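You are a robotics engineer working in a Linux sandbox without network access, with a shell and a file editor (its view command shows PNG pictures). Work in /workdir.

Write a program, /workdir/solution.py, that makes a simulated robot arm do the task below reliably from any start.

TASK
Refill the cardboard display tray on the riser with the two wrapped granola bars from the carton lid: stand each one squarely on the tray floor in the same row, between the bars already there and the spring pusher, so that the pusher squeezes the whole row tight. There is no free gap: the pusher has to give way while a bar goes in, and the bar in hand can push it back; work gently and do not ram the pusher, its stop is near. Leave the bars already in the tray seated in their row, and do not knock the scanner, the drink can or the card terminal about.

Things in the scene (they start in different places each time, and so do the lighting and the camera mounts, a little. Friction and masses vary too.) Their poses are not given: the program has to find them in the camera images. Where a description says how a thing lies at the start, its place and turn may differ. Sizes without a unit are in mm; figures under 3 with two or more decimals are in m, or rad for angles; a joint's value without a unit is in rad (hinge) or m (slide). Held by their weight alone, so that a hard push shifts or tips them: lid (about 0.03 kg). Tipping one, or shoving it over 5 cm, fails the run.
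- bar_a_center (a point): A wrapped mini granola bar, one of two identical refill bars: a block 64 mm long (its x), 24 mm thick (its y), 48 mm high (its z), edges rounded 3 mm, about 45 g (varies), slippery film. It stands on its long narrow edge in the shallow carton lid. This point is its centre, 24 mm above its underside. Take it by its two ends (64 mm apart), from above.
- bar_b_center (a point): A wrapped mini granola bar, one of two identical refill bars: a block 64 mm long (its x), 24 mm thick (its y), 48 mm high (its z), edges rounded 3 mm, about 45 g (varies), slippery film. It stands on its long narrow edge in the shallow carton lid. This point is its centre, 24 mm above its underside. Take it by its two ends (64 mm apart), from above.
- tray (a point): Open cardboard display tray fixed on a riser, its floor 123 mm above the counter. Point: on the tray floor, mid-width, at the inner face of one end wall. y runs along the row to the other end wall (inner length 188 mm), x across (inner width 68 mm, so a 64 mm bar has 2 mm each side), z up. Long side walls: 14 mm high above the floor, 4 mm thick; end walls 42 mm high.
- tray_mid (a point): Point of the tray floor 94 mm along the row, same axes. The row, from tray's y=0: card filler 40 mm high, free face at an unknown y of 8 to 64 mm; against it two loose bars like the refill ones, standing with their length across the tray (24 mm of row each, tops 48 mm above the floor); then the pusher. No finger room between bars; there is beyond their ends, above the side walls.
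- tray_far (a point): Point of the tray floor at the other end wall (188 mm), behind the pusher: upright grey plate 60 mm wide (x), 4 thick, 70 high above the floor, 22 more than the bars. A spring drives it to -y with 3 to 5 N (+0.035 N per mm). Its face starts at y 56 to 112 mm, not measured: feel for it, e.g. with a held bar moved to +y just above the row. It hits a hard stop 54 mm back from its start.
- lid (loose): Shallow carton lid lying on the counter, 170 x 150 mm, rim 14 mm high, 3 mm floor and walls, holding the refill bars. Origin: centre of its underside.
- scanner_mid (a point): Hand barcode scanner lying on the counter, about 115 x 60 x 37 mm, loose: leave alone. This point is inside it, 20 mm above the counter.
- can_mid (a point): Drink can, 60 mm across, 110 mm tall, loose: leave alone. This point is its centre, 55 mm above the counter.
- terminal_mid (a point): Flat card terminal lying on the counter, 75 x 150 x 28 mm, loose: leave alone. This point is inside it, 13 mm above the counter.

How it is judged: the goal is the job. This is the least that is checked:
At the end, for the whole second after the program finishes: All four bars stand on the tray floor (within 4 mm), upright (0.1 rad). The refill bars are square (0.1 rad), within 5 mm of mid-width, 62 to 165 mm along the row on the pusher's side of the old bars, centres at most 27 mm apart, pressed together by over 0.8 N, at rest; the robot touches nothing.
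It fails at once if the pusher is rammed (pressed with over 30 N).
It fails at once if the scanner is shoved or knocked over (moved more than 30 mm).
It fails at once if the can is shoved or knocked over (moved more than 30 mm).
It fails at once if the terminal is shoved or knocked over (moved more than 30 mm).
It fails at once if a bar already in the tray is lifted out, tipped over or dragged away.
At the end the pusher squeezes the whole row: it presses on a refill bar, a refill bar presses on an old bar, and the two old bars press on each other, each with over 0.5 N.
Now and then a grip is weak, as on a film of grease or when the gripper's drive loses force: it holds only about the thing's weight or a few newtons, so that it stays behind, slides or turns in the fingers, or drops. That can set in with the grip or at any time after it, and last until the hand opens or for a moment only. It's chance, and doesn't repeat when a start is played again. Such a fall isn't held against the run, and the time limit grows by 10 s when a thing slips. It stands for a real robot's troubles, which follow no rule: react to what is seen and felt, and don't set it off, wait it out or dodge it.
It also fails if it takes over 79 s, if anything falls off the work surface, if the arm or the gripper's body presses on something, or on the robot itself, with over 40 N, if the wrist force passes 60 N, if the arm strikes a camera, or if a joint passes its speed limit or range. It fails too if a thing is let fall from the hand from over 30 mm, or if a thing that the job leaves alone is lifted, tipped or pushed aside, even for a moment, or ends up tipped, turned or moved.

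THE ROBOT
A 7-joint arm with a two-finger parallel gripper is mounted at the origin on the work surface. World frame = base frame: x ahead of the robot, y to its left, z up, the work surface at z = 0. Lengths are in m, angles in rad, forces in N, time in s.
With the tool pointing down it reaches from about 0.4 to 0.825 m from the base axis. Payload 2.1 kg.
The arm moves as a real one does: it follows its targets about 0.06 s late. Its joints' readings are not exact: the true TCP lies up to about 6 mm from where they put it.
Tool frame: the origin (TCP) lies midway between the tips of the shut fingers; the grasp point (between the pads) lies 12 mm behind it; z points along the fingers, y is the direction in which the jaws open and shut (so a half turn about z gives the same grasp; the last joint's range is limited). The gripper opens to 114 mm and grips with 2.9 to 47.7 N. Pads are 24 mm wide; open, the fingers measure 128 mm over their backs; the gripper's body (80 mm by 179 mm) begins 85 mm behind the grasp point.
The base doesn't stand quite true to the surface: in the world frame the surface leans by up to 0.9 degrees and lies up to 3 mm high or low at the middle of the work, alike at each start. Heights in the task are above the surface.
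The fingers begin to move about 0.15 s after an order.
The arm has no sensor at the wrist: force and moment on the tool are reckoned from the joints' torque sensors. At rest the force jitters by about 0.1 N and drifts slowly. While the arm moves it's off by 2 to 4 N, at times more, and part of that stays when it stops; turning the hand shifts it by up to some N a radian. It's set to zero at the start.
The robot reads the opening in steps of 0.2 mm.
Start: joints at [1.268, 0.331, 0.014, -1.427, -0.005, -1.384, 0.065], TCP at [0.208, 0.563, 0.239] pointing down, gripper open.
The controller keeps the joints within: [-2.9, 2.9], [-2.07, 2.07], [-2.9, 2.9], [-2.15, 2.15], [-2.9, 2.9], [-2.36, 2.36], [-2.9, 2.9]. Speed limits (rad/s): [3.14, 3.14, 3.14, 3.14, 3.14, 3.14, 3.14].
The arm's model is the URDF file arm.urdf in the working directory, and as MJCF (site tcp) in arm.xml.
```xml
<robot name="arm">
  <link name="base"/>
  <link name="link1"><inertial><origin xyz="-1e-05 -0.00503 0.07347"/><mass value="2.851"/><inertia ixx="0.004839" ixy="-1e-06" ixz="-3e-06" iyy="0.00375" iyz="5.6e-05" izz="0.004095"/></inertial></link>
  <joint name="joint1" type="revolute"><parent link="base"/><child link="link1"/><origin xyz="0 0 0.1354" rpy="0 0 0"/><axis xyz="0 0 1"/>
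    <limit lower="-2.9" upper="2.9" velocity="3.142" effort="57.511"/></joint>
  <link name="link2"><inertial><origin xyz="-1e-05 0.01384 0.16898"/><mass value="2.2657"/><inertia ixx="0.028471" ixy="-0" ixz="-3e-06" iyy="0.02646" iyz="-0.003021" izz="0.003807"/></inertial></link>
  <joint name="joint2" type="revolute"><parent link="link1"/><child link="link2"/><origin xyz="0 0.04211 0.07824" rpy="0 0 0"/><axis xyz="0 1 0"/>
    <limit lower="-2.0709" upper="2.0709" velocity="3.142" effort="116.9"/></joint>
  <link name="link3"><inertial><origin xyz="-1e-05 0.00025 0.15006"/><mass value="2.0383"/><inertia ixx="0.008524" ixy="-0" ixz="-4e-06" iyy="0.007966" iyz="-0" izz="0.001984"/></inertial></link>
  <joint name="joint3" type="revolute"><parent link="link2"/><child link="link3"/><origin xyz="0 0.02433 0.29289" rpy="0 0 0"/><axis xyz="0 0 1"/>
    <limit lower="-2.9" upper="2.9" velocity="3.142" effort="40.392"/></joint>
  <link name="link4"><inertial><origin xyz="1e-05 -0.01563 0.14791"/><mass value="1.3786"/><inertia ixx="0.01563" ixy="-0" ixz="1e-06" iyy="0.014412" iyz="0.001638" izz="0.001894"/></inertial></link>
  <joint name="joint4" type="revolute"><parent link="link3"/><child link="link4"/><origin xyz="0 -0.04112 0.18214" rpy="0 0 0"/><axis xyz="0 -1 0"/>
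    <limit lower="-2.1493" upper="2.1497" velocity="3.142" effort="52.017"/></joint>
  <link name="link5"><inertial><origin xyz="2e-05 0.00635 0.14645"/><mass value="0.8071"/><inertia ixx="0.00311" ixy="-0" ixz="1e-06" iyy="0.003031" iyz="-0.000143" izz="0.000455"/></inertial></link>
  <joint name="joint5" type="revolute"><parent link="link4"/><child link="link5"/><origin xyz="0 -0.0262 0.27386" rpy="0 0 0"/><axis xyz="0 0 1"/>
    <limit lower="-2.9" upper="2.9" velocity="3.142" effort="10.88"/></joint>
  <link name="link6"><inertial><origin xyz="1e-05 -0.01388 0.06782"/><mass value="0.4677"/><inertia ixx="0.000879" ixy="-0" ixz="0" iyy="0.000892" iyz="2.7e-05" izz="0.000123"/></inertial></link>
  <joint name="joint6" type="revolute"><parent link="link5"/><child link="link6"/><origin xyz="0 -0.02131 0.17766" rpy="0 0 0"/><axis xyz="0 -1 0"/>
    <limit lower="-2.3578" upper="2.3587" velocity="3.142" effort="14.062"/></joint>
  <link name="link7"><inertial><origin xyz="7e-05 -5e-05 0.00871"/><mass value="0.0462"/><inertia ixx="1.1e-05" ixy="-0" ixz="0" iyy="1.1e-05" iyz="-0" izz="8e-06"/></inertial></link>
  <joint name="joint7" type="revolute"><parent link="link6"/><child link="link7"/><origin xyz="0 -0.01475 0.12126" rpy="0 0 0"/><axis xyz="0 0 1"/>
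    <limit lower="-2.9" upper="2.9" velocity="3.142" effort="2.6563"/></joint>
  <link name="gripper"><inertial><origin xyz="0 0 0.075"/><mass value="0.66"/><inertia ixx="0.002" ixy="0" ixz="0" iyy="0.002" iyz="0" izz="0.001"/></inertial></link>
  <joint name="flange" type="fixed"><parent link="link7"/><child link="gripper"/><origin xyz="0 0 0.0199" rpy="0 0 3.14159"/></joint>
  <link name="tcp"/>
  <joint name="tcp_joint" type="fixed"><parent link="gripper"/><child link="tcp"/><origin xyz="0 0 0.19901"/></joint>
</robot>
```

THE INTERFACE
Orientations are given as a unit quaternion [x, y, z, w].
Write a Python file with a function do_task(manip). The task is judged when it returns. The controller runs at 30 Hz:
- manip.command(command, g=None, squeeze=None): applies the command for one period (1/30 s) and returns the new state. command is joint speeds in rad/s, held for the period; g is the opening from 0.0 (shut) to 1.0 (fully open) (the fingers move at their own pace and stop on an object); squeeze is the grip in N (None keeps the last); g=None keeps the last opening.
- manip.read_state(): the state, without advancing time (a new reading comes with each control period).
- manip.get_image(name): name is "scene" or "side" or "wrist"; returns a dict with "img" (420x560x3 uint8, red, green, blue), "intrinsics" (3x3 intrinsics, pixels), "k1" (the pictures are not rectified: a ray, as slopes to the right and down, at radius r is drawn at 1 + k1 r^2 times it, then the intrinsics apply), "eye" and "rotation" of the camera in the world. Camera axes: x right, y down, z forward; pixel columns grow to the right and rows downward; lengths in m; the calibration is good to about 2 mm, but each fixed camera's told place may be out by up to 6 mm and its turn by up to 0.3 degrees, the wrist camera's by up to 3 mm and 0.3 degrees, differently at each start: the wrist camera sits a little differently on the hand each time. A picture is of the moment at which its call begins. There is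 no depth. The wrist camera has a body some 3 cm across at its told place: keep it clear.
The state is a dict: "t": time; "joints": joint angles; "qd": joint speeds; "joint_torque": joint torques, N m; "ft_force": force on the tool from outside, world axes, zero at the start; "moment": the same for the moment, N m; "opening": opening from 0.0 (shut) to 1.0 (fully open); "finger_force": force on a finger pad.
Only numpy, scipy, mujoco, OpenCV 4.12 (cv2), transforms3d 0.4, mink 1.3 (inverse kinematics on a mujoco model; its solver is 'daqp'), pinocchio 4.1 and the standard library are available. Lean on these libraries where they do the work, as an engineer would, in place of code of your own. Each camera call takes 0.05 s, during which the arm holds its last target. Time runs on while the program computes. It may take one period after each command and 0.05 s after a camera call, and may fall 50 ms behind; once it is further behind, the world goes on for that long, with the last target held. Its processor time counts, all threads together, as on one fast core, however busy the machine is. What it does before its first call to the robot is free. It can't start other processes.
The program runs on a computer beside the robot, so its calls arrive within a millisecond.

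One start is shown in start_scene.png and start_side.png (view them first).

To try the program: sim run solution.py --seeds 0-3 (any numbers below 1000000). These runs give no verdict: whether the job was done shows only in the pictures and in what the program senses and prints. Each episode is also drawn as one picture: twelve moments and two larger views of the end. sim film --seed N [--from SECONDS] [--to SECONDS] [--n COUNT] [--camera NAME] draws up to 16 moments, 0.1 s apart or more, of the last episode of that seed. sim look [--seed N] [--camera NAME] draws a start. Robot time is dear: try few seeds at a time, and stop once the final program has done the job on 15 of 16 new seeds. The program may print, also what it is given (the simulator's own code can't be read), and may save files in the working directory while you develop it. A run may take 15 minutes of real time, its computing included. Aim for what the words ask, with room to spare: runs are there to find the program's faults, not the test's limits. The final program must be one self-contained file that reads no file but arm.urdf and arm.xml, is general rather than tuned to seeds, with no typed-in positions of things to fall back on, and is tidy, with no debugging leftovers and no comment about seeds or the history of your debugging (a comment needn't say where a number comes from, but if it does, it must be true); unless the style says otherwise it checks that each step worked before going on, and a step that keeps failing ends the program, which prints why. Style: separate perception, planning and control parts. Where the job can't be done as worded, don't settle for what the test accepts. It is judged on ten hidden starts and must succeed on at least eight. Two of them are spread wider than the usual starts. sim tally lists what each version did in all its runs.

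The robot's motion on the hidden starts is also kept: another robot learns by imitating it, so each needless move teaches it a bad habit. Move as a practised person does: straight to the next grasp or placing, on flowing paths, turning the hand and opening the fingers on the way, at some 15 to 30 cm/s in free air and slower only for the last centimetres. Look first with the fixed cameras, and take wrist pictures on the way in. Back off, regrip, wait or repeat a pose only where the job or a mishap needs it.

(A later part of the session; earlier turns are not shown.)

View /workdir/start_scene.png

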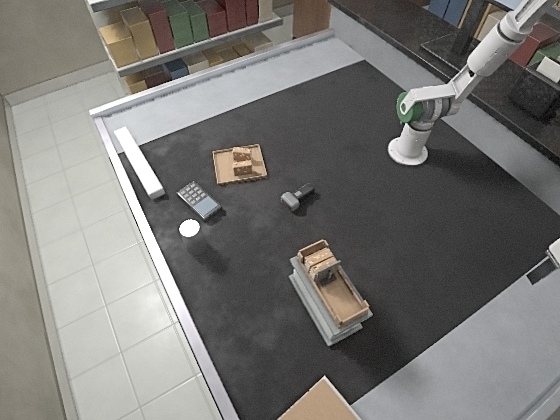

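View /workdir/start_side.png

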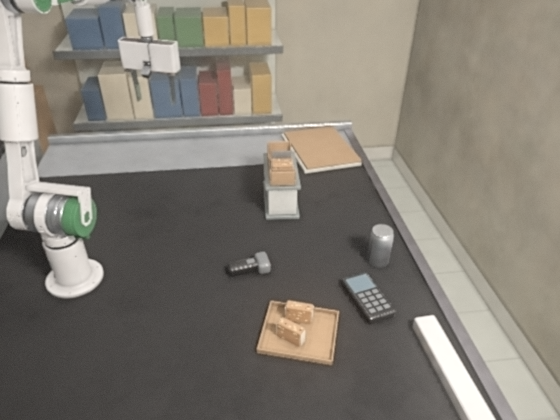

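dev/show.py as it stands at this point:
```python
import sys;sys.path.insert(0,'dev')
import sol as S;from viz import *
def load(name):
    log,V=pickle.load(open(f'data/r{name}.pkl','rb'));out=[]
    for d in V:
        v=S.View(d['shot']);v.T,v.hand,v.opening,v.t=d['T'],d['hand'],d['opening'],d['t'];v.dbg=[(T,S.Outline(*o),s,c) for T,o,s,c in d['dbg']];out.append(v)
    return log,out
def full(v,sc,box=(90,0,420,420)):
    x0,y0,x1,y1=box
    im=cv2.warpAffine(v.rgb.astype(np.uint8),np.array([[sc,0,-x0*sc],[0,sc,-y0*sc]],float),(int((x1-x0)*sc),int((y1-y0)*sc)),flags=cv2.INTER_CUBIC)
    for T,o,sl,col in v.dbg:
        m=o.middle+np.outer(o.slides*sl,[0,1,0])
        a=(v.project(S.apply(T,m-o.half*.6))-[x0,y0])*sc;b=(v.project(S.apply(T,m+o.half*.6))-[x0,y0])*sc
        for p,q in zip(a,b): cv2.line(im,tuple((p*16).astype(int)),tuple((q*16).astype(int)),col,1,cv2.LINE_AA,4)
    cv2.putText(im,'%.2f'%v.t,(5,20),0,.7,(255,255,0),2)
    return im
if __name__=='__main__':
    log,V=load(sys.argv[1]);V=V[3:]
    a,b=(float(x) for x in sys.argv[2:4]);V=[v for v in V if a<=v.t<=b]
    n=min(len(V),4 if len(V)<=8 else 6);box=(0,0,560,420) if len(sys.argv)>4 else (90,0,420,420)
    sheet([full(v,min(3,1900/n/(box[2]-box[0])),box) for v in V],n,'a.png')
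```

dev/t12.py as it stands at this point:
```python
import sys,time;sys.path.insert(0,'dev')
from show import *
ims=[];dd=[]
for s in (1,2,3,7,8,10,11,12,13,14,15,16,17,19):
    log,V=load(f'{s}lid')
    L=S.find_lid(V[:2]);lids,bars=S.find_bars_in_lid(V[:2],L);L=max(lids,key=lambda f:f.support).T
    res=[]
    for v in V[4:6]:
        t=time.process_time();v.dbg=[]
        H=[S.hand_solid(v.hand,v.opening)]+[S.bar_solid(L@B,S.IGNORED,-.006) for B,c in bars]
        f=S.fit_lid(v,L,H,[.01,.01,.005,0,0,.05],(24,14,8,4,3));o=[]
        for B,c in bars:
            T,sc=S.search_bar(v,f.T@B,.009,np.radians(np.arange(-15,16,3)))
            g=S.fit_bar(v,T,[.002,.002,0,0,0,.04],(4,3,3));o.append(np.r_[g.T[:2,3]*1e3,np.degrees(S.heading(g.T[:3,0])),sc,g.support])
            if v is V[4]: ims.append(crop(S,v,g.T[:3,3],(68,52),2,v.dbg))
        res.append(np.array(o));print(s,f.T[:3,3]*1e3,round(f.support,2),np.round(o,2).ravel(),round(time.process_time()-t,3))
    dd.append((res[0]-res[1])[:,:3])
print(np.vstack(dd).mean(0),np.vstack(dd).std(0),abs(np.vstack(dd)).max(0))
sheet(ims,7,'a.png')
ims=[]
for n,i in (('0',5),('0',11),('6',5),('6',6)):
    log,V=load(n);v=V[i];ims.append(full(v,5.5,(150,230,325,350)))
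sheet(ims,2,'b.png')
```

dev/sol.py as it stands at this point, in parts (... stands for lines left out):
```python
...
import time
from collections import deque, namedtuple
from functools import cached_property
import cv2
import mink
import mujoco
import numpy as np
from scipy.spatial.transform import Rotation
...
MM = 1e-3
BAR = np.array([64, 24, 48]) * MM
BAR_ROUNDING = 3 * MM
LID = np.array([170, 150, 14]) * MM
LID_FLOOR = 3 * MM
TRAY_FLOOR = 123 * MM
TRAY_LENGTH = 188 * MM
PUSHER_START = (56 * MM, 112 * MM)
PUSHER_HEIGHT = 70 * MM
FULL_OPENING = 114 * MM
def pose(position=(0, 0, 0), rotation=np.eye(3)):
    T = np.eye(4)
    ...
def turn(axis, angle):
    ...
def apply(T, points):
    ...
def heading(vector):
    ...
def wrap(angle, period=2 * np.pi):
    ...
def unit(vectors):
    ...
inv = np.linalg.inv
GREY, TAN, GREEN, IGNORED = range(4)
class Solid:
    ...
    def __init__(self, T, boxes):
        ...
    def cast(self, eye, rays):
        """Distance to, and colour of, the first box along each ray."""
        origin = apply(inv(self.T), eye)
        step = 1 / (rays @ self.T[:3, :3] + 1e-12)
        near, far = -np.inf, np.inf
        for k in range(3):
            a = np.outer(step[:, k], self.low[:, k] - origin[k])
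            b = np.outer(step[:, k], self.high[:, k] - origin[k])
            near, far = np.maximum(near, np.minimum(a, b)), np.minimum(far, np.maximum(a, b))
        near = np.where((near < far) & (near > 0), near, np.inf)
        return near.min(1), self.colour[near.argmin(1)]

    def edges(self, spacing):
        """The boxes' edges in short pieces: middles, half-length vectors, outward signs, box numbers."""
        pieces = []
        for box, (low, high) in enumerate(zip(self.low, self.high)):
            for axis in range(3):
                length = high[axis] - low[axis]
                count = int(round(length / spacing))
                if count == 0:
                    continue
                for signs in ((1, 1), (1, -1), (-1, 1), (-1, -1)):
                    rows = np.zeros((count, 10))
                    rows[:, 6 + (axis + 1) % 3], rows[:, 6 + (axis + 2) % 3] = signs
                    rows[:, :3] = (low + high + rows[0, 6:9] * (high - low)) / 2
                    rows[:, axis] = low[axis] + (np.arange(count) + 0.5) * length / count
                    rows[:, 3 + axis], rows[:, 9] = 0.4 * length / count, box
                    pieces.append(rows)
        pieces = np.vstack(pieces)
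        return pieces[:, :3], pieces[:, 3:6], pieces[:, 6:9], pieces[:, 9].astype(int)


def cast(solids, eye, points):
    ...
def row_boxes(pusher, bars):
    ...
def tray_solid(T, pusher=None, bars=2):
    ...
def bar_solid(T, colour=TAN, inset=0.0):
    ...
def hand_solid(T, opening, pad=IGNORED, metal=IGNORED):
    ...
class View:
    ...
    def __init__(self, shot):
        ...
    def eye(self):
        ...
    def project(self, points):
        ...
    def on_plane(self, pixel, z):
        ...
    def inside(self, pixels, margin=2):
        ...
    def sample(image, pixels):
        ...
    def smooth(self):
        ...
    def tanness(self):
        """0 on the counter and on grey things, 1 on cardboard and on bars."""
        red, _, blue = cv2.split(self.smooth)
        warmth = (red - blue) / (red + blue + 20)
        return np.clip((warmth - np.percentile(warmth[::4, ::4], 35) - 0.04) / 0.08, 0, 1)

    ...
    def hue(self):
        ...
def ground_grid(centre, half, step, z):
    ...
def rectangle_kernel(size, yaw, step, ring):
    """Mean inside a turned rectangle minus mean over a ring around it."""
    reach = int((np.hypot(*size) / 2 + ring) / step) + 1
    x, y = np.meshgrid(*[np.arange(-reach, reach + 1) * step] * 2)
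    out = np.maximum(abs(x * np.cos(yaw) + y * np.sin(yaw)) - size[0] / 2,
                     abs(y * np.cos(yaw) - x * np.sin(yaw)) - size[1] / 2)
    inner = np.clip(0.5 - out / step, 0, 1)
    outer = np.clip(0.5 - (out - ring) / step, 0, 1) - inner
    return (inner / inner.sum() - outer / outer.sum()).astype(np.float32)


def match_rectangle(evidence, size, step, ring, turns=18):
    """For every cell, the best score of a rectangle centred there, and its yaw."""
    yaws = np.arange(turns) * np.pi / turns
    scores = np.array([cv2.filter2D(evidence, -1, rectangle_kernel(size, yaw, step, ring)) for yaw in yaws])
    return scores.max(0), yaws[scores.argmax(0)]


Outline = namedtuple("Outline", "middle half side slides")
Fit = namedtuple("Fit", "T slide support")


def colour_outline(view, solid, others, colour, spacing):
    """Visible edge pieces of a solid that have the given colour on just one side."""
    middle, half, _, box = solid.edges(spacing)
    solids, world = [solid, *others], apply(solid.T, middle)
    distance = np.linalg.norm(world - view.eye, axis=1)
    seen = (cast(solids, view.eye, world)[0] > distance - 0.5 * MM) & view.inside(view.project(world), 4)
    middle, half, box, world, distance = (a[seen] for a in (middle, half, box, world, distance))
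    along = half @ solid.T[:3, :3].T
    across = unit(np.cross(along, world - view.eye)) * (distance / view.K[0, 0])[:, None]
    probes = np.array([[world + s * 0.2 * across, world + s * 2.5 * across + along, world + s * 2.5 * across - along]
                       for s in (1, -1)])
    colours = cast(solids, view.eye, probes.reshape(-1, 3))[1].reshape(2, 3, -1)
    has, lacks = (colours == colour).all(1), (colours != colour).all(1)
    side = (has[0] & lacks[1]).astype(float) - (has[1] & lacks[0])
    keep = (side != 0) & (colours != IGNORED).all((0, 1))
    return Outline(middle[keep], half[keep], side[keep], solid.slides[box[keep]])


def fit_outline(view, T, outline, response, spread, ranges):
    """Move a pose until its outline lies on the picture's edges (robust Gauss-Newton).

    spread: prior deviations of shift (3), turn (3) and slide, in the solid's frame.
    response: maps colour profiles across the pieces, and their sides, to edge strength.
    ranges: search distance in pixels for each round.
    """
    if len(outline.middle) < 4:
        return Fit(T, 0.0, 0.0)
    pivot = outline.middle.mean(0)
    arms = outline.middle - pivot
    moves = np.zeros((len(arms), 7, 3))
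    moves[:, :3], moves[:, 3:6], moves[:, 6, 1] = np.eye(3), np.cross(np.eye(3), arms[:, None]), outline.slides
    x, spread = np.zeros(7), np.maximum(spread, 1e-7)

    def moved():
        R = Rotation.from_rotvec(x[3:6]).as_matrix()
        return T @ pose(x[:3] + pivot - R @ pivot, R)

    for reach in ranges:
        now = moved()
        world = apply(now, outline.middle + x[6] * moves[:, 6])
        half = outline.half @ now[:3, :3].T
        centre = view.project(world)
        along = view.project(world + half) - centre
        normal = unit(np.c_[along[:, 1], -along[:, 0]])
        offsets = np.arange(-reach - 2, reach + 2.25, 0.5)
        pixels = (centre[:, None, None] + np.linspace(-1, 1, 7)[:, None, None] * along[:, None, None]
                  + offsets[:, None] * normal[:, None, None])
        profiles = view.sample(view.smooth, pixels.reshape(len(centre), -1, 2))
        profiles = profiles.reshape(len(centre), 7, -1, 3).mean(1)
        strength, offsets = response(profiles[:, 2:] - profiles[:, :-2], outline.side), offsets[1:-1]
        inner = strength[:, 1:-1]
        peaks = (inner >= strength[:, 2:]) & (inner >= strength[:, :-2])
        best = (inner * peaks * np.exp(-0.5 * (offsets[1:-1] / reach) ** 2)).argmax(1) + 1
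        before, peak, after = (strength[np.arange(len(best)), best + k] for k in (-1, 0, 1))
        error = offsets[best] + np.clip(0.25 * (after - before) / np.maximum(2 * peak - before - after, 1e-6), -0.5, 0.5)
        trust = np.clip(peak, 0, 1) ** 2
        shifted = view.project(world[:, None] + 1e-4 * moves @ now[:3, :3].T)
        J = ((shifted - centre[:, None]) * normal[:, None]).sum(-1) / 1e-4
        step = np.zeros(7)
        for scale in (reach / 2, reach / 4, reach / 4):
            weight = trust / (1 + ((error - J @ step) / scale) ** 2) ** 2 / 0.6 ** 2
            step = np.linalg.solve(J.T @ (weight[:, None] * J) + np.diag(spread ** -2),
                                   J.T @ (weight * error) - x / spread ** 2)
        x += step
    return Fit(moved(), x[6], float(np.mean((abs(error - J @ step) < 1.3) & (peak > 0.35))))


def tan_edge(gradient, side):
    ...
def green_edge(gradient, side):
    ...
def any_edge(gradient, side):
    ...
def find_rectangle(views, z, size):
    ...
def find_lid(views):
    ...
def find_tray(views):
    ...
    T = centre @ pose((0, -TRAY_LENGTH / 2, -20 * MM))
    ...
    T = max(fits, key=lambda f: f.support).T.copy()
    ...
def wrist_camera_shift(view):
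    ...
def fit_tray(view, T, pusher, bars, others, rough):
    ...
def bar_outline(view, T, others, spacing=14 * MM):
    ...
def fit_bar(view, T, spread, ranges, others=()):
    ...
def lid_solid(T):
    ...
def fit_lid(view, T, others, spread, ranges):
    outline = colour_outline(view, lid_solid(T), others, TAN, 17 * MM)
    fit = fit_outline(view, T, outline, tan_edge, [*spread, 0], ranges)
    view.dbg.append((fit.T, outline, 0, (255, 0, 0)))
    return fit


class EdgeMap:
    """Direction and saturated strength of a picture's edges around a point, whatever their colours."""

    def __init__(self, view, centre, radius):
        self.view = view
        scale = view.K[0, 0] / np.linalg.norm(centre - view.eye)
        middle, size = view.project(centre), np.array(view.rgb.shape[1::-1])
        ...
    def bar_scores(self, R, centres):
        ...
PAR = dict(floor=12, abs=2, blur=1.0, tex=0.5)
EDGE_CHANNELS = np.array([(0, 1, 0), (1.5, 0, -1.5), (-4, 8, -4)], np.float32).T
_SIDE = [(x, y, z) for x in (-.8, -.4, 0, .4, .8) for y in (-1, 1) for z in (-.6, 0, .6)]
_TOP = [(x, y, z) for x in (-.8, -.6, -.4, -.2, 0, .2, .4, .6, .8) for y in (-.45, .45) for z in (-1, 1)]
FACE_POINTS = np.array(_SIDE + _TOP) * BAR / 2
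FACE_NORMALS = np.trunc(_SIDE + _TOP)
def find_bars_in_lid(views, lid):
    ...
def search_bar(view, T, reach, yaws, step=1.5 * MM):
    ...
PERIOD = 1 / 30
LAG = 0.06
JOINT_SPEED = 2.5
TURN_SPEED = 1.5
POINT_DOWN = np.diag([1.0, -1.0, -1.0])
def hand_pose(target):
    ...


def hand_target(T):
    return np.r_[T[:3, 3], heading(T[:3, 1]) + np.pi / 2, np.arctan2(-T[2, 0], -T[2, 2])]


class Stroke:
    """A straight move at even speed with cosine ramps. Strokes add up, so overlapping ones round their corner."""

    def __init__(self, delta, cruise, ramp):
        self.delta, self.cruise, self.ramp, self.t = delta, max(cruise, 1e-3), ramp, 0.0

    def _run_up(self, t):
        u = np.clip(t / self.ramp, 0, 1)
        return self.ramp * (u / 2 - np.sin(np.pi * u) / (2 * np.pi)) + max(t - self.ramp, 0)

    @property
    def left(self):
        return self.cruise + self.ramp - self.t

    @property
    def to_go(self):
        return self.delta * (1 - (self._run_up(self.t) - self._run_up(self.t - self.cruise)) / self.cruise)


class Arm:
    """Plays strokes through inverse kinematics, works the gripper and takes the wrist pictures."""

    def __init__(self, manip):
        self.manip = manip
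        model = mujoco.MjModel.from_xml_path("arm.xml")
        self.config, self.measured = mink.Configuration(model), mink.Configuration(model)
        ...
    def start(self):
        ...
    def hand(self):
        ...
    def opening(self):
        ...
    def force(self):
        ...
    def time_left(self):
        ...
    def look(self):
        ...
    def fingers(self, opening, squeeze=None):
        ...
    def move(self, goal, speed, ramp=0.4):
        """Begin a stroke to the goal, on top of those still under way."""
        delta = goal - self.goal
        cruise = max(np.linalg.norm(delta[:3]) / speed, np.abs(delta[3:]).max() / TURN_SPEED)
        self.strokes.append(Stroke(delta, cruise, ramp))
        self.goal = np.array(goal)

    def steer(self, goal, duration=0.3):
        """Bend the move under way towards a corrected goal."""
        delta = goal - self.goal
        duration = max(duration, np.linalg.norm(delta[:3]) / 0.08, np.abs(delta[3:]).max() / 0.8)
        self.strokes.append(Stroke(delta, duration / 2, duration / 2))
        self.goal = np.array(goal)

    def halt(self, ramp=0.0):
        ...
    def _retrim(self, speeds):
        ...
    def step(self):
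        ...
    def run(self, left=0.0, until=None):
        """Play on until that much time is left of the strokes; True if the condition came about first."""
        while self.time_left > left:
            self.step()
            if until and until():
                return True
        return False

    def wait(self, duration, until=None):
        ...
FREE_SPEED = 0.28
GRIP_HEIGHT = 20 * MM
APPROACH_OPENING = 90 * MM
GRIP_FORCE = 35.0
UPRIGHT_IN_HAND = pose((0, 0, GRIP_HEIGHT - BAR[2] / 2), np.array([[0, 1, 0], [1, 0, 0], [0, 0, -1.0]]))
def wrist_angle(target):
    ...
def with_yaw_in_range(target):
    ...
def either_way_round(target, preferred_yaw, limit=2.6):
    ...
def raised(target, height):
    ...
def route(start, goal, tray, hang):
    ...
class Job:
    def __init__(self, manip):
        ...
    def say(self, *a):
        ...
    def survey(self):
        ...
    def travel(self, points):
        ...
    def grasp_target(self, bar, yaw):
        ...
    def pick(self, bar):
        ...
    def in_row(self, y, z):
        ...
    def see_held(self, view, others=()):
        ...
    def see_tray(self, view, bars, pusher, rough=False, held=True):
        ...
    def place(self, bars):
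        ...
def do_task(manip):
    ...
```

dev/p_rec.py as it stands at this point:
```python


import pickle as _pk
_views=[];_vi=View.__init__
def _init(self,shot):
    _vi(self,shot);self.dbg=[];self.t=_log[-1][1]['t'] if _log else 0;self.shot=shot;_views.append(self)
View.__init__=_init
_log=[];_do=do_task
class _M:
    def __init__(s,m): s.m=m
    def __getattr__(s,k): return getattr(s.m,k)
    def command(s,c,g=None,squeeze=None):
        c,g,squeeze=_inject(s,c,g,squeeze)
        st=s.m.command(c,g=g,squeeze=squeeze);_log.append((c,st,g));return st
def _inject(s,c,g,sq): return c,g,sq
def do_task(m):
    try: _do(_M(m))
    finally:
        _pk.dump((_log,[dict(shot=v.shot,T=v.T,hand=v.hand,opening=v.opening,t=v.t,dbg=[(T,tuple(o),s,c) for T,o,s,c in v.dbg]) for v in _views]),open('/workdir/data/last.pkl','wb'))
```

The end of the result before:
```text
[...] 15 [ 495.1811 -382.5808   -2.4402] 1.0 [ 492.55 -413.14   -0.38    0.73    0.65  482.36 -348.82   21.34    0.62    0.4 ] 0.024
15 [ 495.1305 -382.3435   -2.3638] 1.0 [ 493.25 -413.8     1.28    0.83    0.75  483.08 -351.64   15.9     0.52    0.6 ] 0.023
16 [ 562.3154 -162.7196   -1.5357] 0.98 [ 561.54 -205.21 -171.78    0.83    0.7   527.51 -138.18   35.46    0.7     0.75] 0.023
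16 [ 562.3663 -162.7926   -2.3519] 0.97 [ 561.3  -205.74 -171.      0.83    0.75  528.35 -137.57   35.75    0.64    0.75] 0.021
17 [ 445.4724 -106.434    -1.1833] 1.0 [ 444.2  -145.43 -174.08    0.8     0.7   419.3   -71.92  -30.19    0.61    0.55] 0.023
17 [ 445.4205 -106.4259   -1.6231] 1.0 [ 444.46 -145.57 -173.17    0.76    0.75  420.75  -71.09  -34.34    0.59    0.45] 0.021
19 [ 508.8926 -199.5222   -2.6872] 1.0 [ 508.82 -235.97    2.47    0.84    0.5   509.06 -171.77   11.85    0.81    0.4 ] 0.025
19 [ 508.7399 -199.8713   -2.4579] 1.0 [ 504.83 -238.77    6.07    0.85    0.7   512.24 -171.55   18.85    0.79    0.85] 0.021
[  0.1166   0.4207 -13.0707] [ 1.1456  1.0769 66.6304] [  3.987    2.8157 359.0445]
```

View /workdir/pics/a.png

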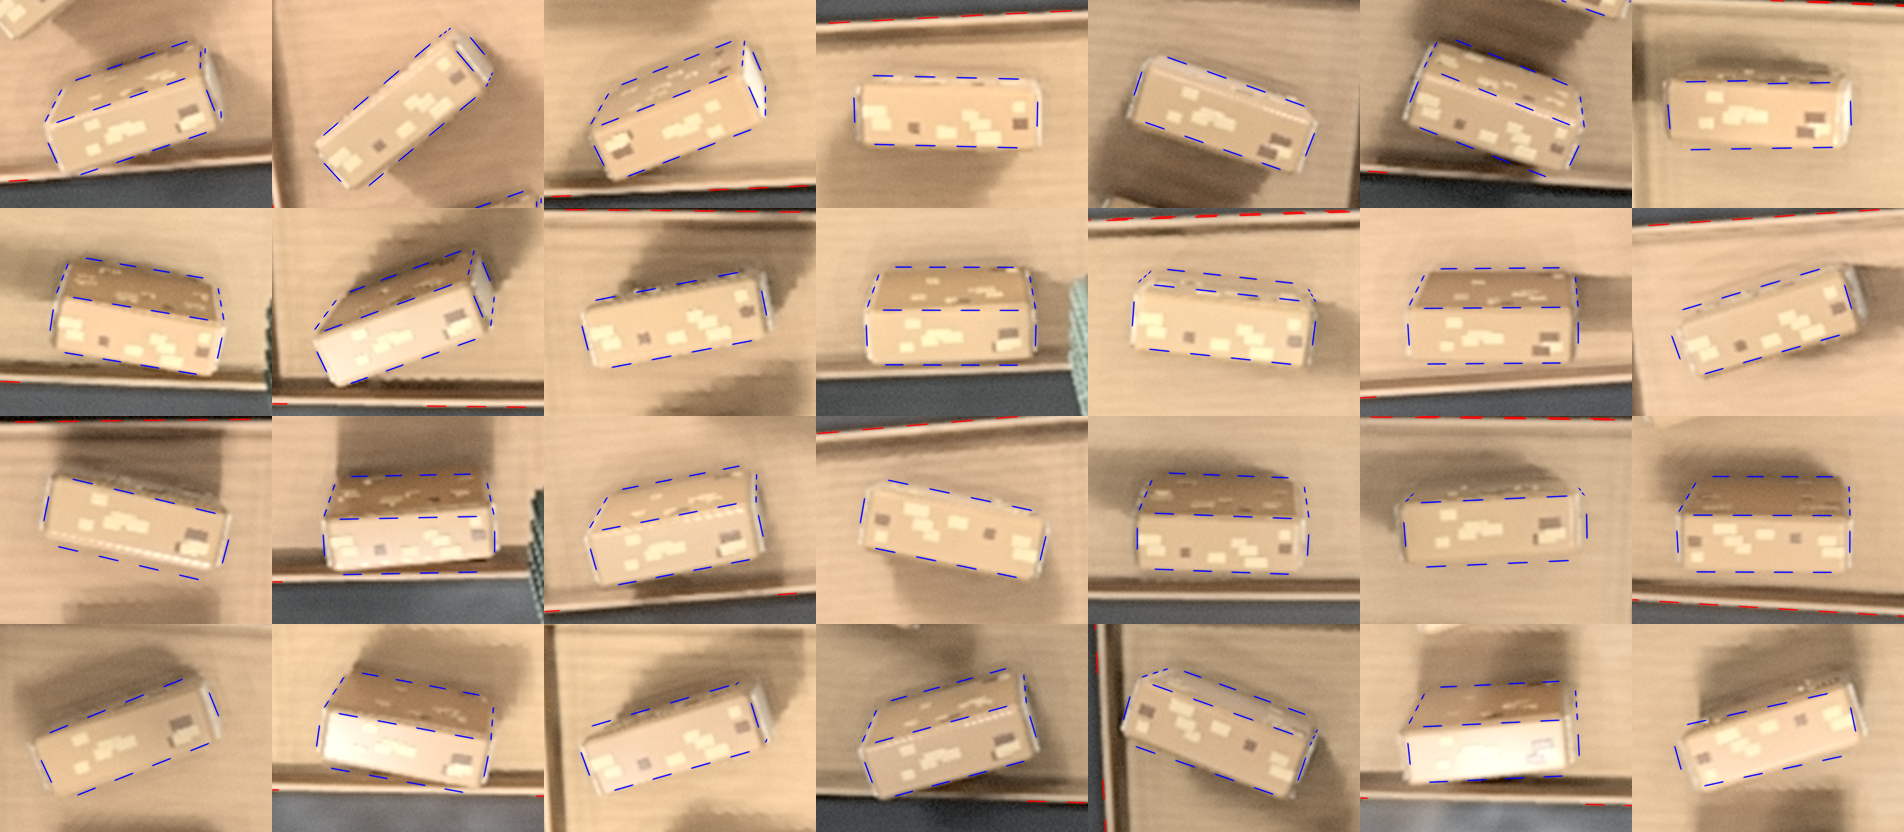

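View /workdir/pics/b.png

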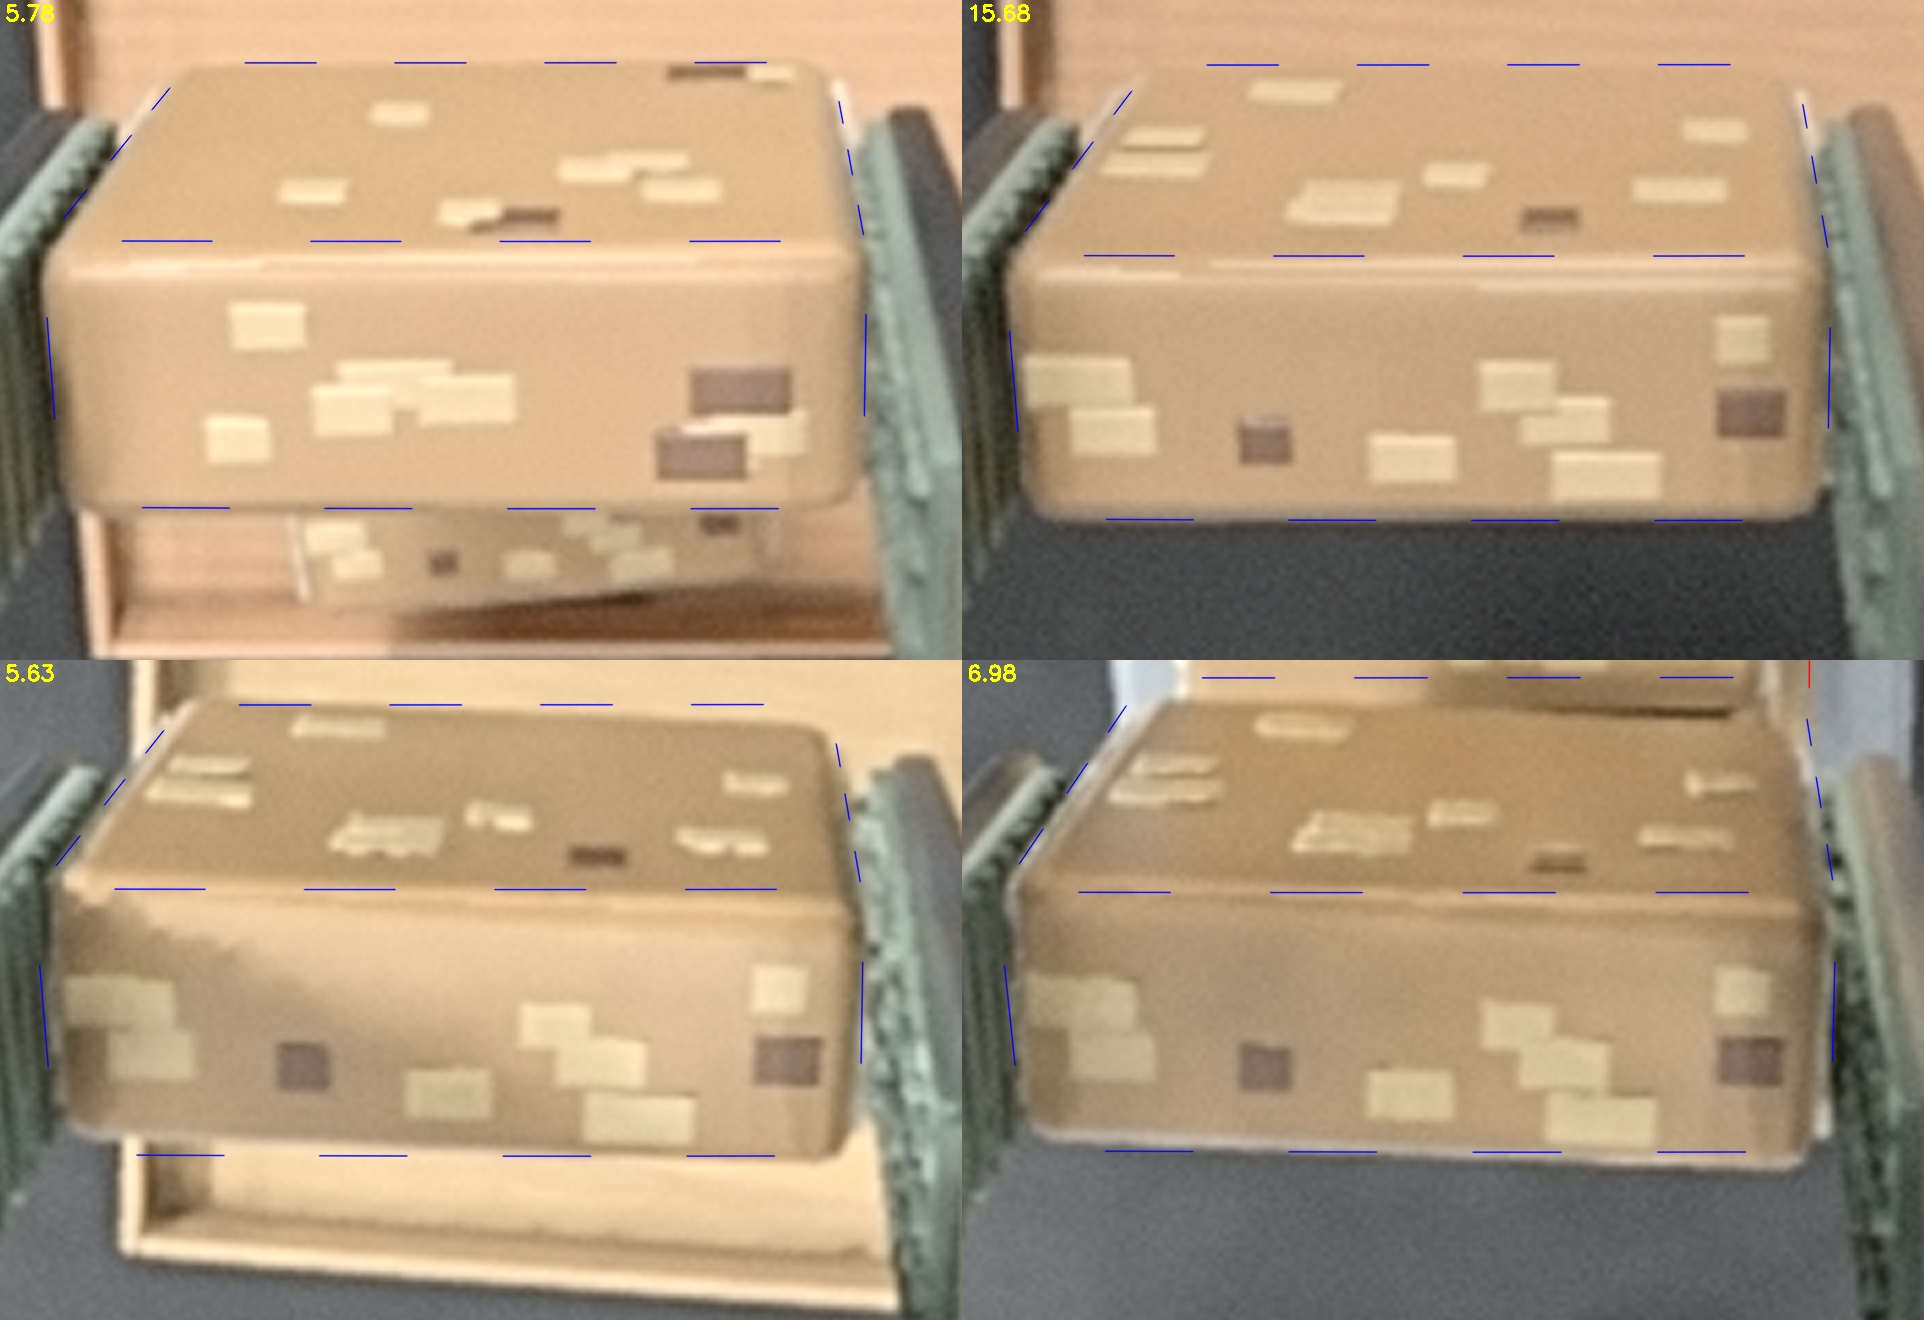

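```bash
cd /workdir; cat > solution.py <<'E'
"""Refill a spring-pusher display tray with the two granola bars from a carton lid.

Each bar is taken by its ends, brought in just above the row, used to press the pusher back by a
little more than its own thickness, and lowered into the gap until the tray floor is felt.

Parts: perception (box models fitted to the pictures), planning (poses to hand targets and routes),
control (overlapping smooth strokes through inverse kinematics) and the job, which ties them together.
Lengths are in m, angles in rad, forces in N.
"""
from collections import deque, namedtuple
from dataclasses import dataclass
from functools import cache, cached_property
from itertools import product

import cv2
import mink
import mujoco
import numpy as np
from numpy.linalg import inv, norm
from scipy.spatial.transform import Rotation

cv2.setNumThreads(1)

MM = 1e-3
BAR = np.array([64, 24, 48]) * MM
BAR_ROUNDING = 3 * MM
LID = np.array([170, 150, 14]) * MM
LID_FLOOR = 3 * MM
TRAY_FLOOR = 123 * MM
TRAY_LENGTH = 188 * MM
PUSHER_START = (56 * MM, 112 * MM)
PUSHER_HEIGHT = 70 * MM
FULL_OPENING = 114 * MM


# ================================================================================== geometry

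def pose(position=(0, 0, 0), rotation=np.eye(3)):
    T = np.eye(4)
    T[:3, :3], T[:3, 3] = rotation, position
    return T


def turn(axis, angle):
    return Rotation.from_rotvec(np.eye(3)["xyz".index(axis)] * angle).as_matrix()


def apply(T, points):
    return np.asarray(points) @ T[:3, :3].T + T[:3, 3]


def heading(vector):
    return np.arctan2(vector[1], vector[0])


def wrap(angle):
    return (angle + np.pi) % (2 * np.pi) - np.pi


def unit(vectors):
    return vectors / (norm(vectors, axis=-1, keepdims=True) + 1e-12)


def level_grid(centre, half, step, z):
    """A rows x columns x 3 array of points on a level plane."""
    xs, ys = (c + step * np.arange(-round(h / step), round(h / step) + 1) for c, h in zip(centre, half))
    return np.dstack([*np.meshgrid(xs, ys), np.full((len(ys), len(xs)), z)])


GREY, TAN, GREEN, IGNORED = range(4)


class Solid:
    """Boxes at a pose. A box is (x0, x1, y0, y1, z0, z1 in mm, colour, whether it slides with the pusher)."""

    def __init__(self, T, boxes):
        boxes = np.array(boxes, float)
        self.T = T
        self.low, self.high = boxes[:, 0:6:2] * MM, boxes[:, 1:6:2] * MM
        self.colour, self.slides = boxes[:, 6].astype(int), boxes[:, 7]

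    def cast(self, eye, rays):
        """Distance to, and colour of, the first box along each ray."""
        origin = apply(inv(self.T), eye)
        step = 1 / (rays @ self.T[:3, :3] + 1e-12)
        near, far = -np.inf, np.inf
        for k in range(3):
            a = np.outer(step[:, k], self.low[:, k] - origin[k])
            b = np.outer(step[:, k], self.high[:, k] - origin[k])
            near, far = np.maximum(near, np.minimum(a, b)), np.minimum(far, np.maximum(a, b))
        near = np.where((near < far) & (near > 0), near, np.inf)
        return near.min(1), self.colour[near.argmin(1)]

    def clearance(self, points):
        """Each point's distance from the nearest box, negative inside."""
        local = apply(inv(self.T), points)[..., None, :]
        beyond = np.maximum(self.low - local, local - self.high)
        return (norm(np.maximum(beyond, 0), axis=-1) + np.minimum(beyond.max(-1), 0)).min(-1)

    def edges(self, spacing):
        """The boxes' edges in short pieces: middles, half-length vectors, outward signs, box numbers."""
        pieces = []
        for (box, (low, high)), axis in product(enumerate(zip(self.low, self.high)), range(3)):
            length = high[axis] - low[axis]
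            count = round(length / spacing)
            for signs in product((1, -1), repeat=2) if count else ():
                rows = np.zeros((count, 10))
                rows[:, 6 + (axis + 1) % 3], rows[:, 6 + (axis + 2) % 3] = signs
                rows[:, :3] = (low + high + rows[0, 6:9] * (high - low)) / 2
                rows[:, axis] = low[axis] + (np.arange(count) + 0.5) * length / count
                rows[:, 3 + axis], rows[:, 9] = 0.4 * length / count, box
                pieces.append(rows)
        pieces = np.vstack(pieces)
        return pieces[:, :3], pieces[:, 3:6], pieces[:, 6:9], pieces[:, 9].astype(int)


def cast(solids, eye, points):
    """Distance and colour of what the eye sees in the direction of each point."""
    rays = unit(points - eye)
    depth, colour = np.full(len(rays), np.inf), np.full(len(rays), GREY)
    for solid in solids:
        d, c = solid.cast(eye, rays)
        depth, colour = np.minimum(depth, d), np.where(d < depth, c, colour)
    return depth, colour


def block(T, size, colour):
    x, y, z = np.asarray(size) / MM / 2
    return Solid(T, [(-x, x, -y, y, -z, z, colour, 0)])


def row_boxes(pusher, bars):
    """The pusher's plate and foot, and the bars before it."""
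    y = pusher / MM
    return [(-30, 30, y, y + 4, 1, 70, GREY, 1), (-20, 20, y + 4, y + 16, 0, 6, GREY, 1),
            (-32, 32, y - 24 * bars, y, 0, 47, TAN, 0)]


def tray_solid(T, extra=()):
    """Floor, end walls, side walls and corner posts of the tray."""
    boxes = [(-38, 38, -4, 192, -3, 0, TAN, 0), (-34, 34, -4, 0, 0, 42, TAN, 0), (-34, 34, 188, 192, 0, 42, TAN, 0)]
    for x in (-38, 34):
        boxes += [(x, x + 4, 0, 188, 0, 14, TAN, 0),
                  (x, x + 4, 0, 16, 14, 42, TAN, 0), (x, x + 4, 172, 188, 14, 42, TAN, 0)]
    return Solid(T, [*boxes, *extra])


def riser_solid(T):
    return Solid(T, [(-54, 54, -20, 208, -123, -3, GREY, 0)])


def lid_solid(T):
    return block(T @ pose((0, 0, LID[2] / 2)), LID, TAN)


def lid_rim(T):
    x, y, z = LID / MM / (2, 2, 1)
    return Solid(T, [(-x, x, a, a + 3, 0, z, TAN, 0) for a in (-y, y - 3)]
                 + [(a, a + 3, -y, y, 0, z, TAN, 0) for a in (-x, x - 3)])


def hand_solid(T, opening, pad=IGNORED, metal=IGNORED):
    """Pads, fingers and body of the gripper as the wrist camera sees them."""
    y = opening / MM / 2
    return Solid(T, [(-11.5, 11.5, y, y + 1.5, -60, -1, pad, 0), (-11.5, 11.5, -y - 1.5, -y, -60, -1, pad, 0),
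                     (-12, 12, y + 1.5, y + 7, -90, 0, metal, 0), (-12, 12, -y - 7, -y - 1.5, -90, 0, metal, 0),
                     (-14, 14, -90, 90, -135, -90, IGNORED, 0), (-40, 40, -90, 90, -160, -135, IGNORED, 0)])


@dataclass
class Scene:
    """What is known of the things on the counter."""
    tray: np.ndarray
    pusher: float       # place of the pusher's face along the tray while it rests on the row
    lid: np.ndarray
    waiting: list       # poses, in the lid's frame, of the bars not yet fetched
    row: int = 2        # bars in the tray

    def in_tray(self, point):
        return apply(inv(self.tray), point)

    def filled_tray(self):
        return tray_solid(self.tray, row_boxes(self.pusher, self.row))

    def waiting_solids(self, margin=0.0):
        return [block(self.lid @ bar, BAR + 2 * margin, IGNORED) for bar in self.waiting]


# ================================================================================ perception

# Brightness, warmth and yellowness, scaled so that each counts about alike at an edge.
EDGE_CHANNELS = np.array([(0, 1, 0), (1.5, 0, -1.5), (-4, 8, -4)], np.float32).T


class View:
    """A picture with its camera; a wrist picture also has the hand's pose and opening."""

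    def __init__(self, shot):
        self.rgb = shot["img"].astype(np.float32)
        self.size = np.array(self.rgb.shape[1::-1])
        self.K, self.k1 = np.asarray(shot["intrinsics"]), shot["k1"]
        self.T = pose(shot["eye"], Rotation.from_quat(shot["rotation"]).as_matrix())
        self.hand = self.opening = None

    @property
    def eye(self):
        return self.T[:3, 3]

    @property
    def gripper(self):
        return [] if self.hand is None else [hand_solid(self.hand, self.opening)]

    def project(self, points):
        local = (points - self.eye) @ self.T[:3, :3]
        slopes = np.clip(local[..., :2] / np.maximum(local[..., 2:], 1e-3), -1.2, 1.2)
        slopes = slopes * (1 + self.k1 * (slopes ** 2).sum(-1, keepdims=True))
        return slopes * np.diag(self.K)[:2] + self.K[:2, 2]

    def inside(self, pixels, margin=2):
        return ((pixels > margin) & (pixels < self.size - 1 - margin)).all(-1)

    @cached_property
    def smooth(self):
        return cv2.GaussianBlur(self.rgb, (0, 0), 0.7)

    @cached_property
    def channels(self):
        return self.smooth @ EDGE_CHANNELS

    @cached_property
    def tanness(self):
        """0 on the counter and on grey things, 1 on cardboard and on bars."""
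        red, _, blue = cv2.split(self.smooth)
        warmth = (red - blue) / (red + blue + 20)
        return np.clip((warmth - np.percentile(warmth[::4, ::4], 35) - 0.04) / 0.08, 0, 1)


def sample(image, pixels):
    return cv2.remap(image, pixels.astype(np.float32), None, cv2.INTER_LINEAR, borderMode=cv2.BORDER_REPLICATE)


# ---- fitting outlines to edges

Outline = namedtuple("Outline", "middle half side slides")
Fit = namedtuple("Fit", "T slide support")


def tan_edge(gradient, side):
    return side[:, None] * (gradient[..., 0] - gradient[..., 2]) / 8


def green_edge(gradient, side):
    return side[:, None] * (gradient[..., 1] - (gradient[..., 0] + gradient[..., 2]) / 2) / 1.5


def any_edge(gradient, _):
    return norm(gradient @ EDGE_CHANNELS, axis=-1) / 14


def colour_outline(view, solid, others, colour, spacing):
    """Visible edge pieces of a solid that have the given colour on just one side."""
    middle, half, _, box = solid.edges(spacing)
    solids, world = [solid, *others], apply(solid.T, middle)
    distance = norm(world - view.eye, axis=1)
    seen = (cast(solids, view.eye, world)[0] > distance - 0.5 * MM) & view.inside(view.project(world), 4)
    middle, half, box, world, distance = (a[seen] for a in (middle, half, box, world, distance))
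    along = half @ solid.T[:3, :3].T
    across = unit(np.cross(along, world - view.eye)) * (distance / view.K[0, 0])[:, None]
    probes = np.array([[world + s * 0.2 * across, world + s * 2.5 * across + along, world + s * 2.5 * across - along]
                       for s in (1, -1)])
    colours = cast(solids, view.eye, probes.reshape(-1, 3))[1].reshape(2, 3, len(world))
    has, lacks = (colours == colour).all(1), (colours != colour).all(1)
    side = (has[0] & lacks[1]).astype(float) - (has[1] & lacks[0])
    keep = (side != 0) & (colours != IGNORED).all((0, 1))
    return Outline(middle[keep], half[keep], side[keep], solid.slides[box[keep]])


def nearest_edges(view, centre, along, normal, side, response, reach):
    """For each piece of outline, the offset in pixels of the likeliest edge beside it, and its strength."""
    offsets = np.arange(-reach - 2, reach + 2.25, 0.5)
    pixels = (centre[:, None, None] + np.linspace(-1, 1, 7)[:, None, None] * along[:, None, None]
              + offsets[:, None] * normal[:, None, None])
    profiles = sample(view.smooth, pixels.reshape(len(centre), -1, 2)).reshape(len(centre), 7, -1, 3).mean(1)
    strength, offsets = response(profiles[:, 2:] - profiles[:, :-2], side), offsets[1:-1]
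    inner = strength[:, 1:-1]
    peaks = (inner >= strength[:, 2:]) & (inner >= strength[:, :-2])
    best = (inner * peaks * np.exp(-0.5 * (offsets[1:-1] / reach) ** 2)).argmax(1) + 1
    before, peak, after = (strength[np.arange(len(best)), best + k] for k in (-1, 0, 1))
    fraction = 0.25 * (after - before) / np.maximum(2 * peak - before - after, 1e-6)
    return offsets[best] + np.clip(fraction, -0.5, 0.5), peak


def fit_outline(view, T, outline, response, spread, reaches):
    """Move a pose until its outline lies on the picture's edges (robust Gauss-Newton).

    spread: how far the pose may be out, as shift (3), turn (3) and slide along y, in its own frame.
    reaches: the search distance in pixels for each round.
    The support of the result is the share of the outline that found an edge.
    """
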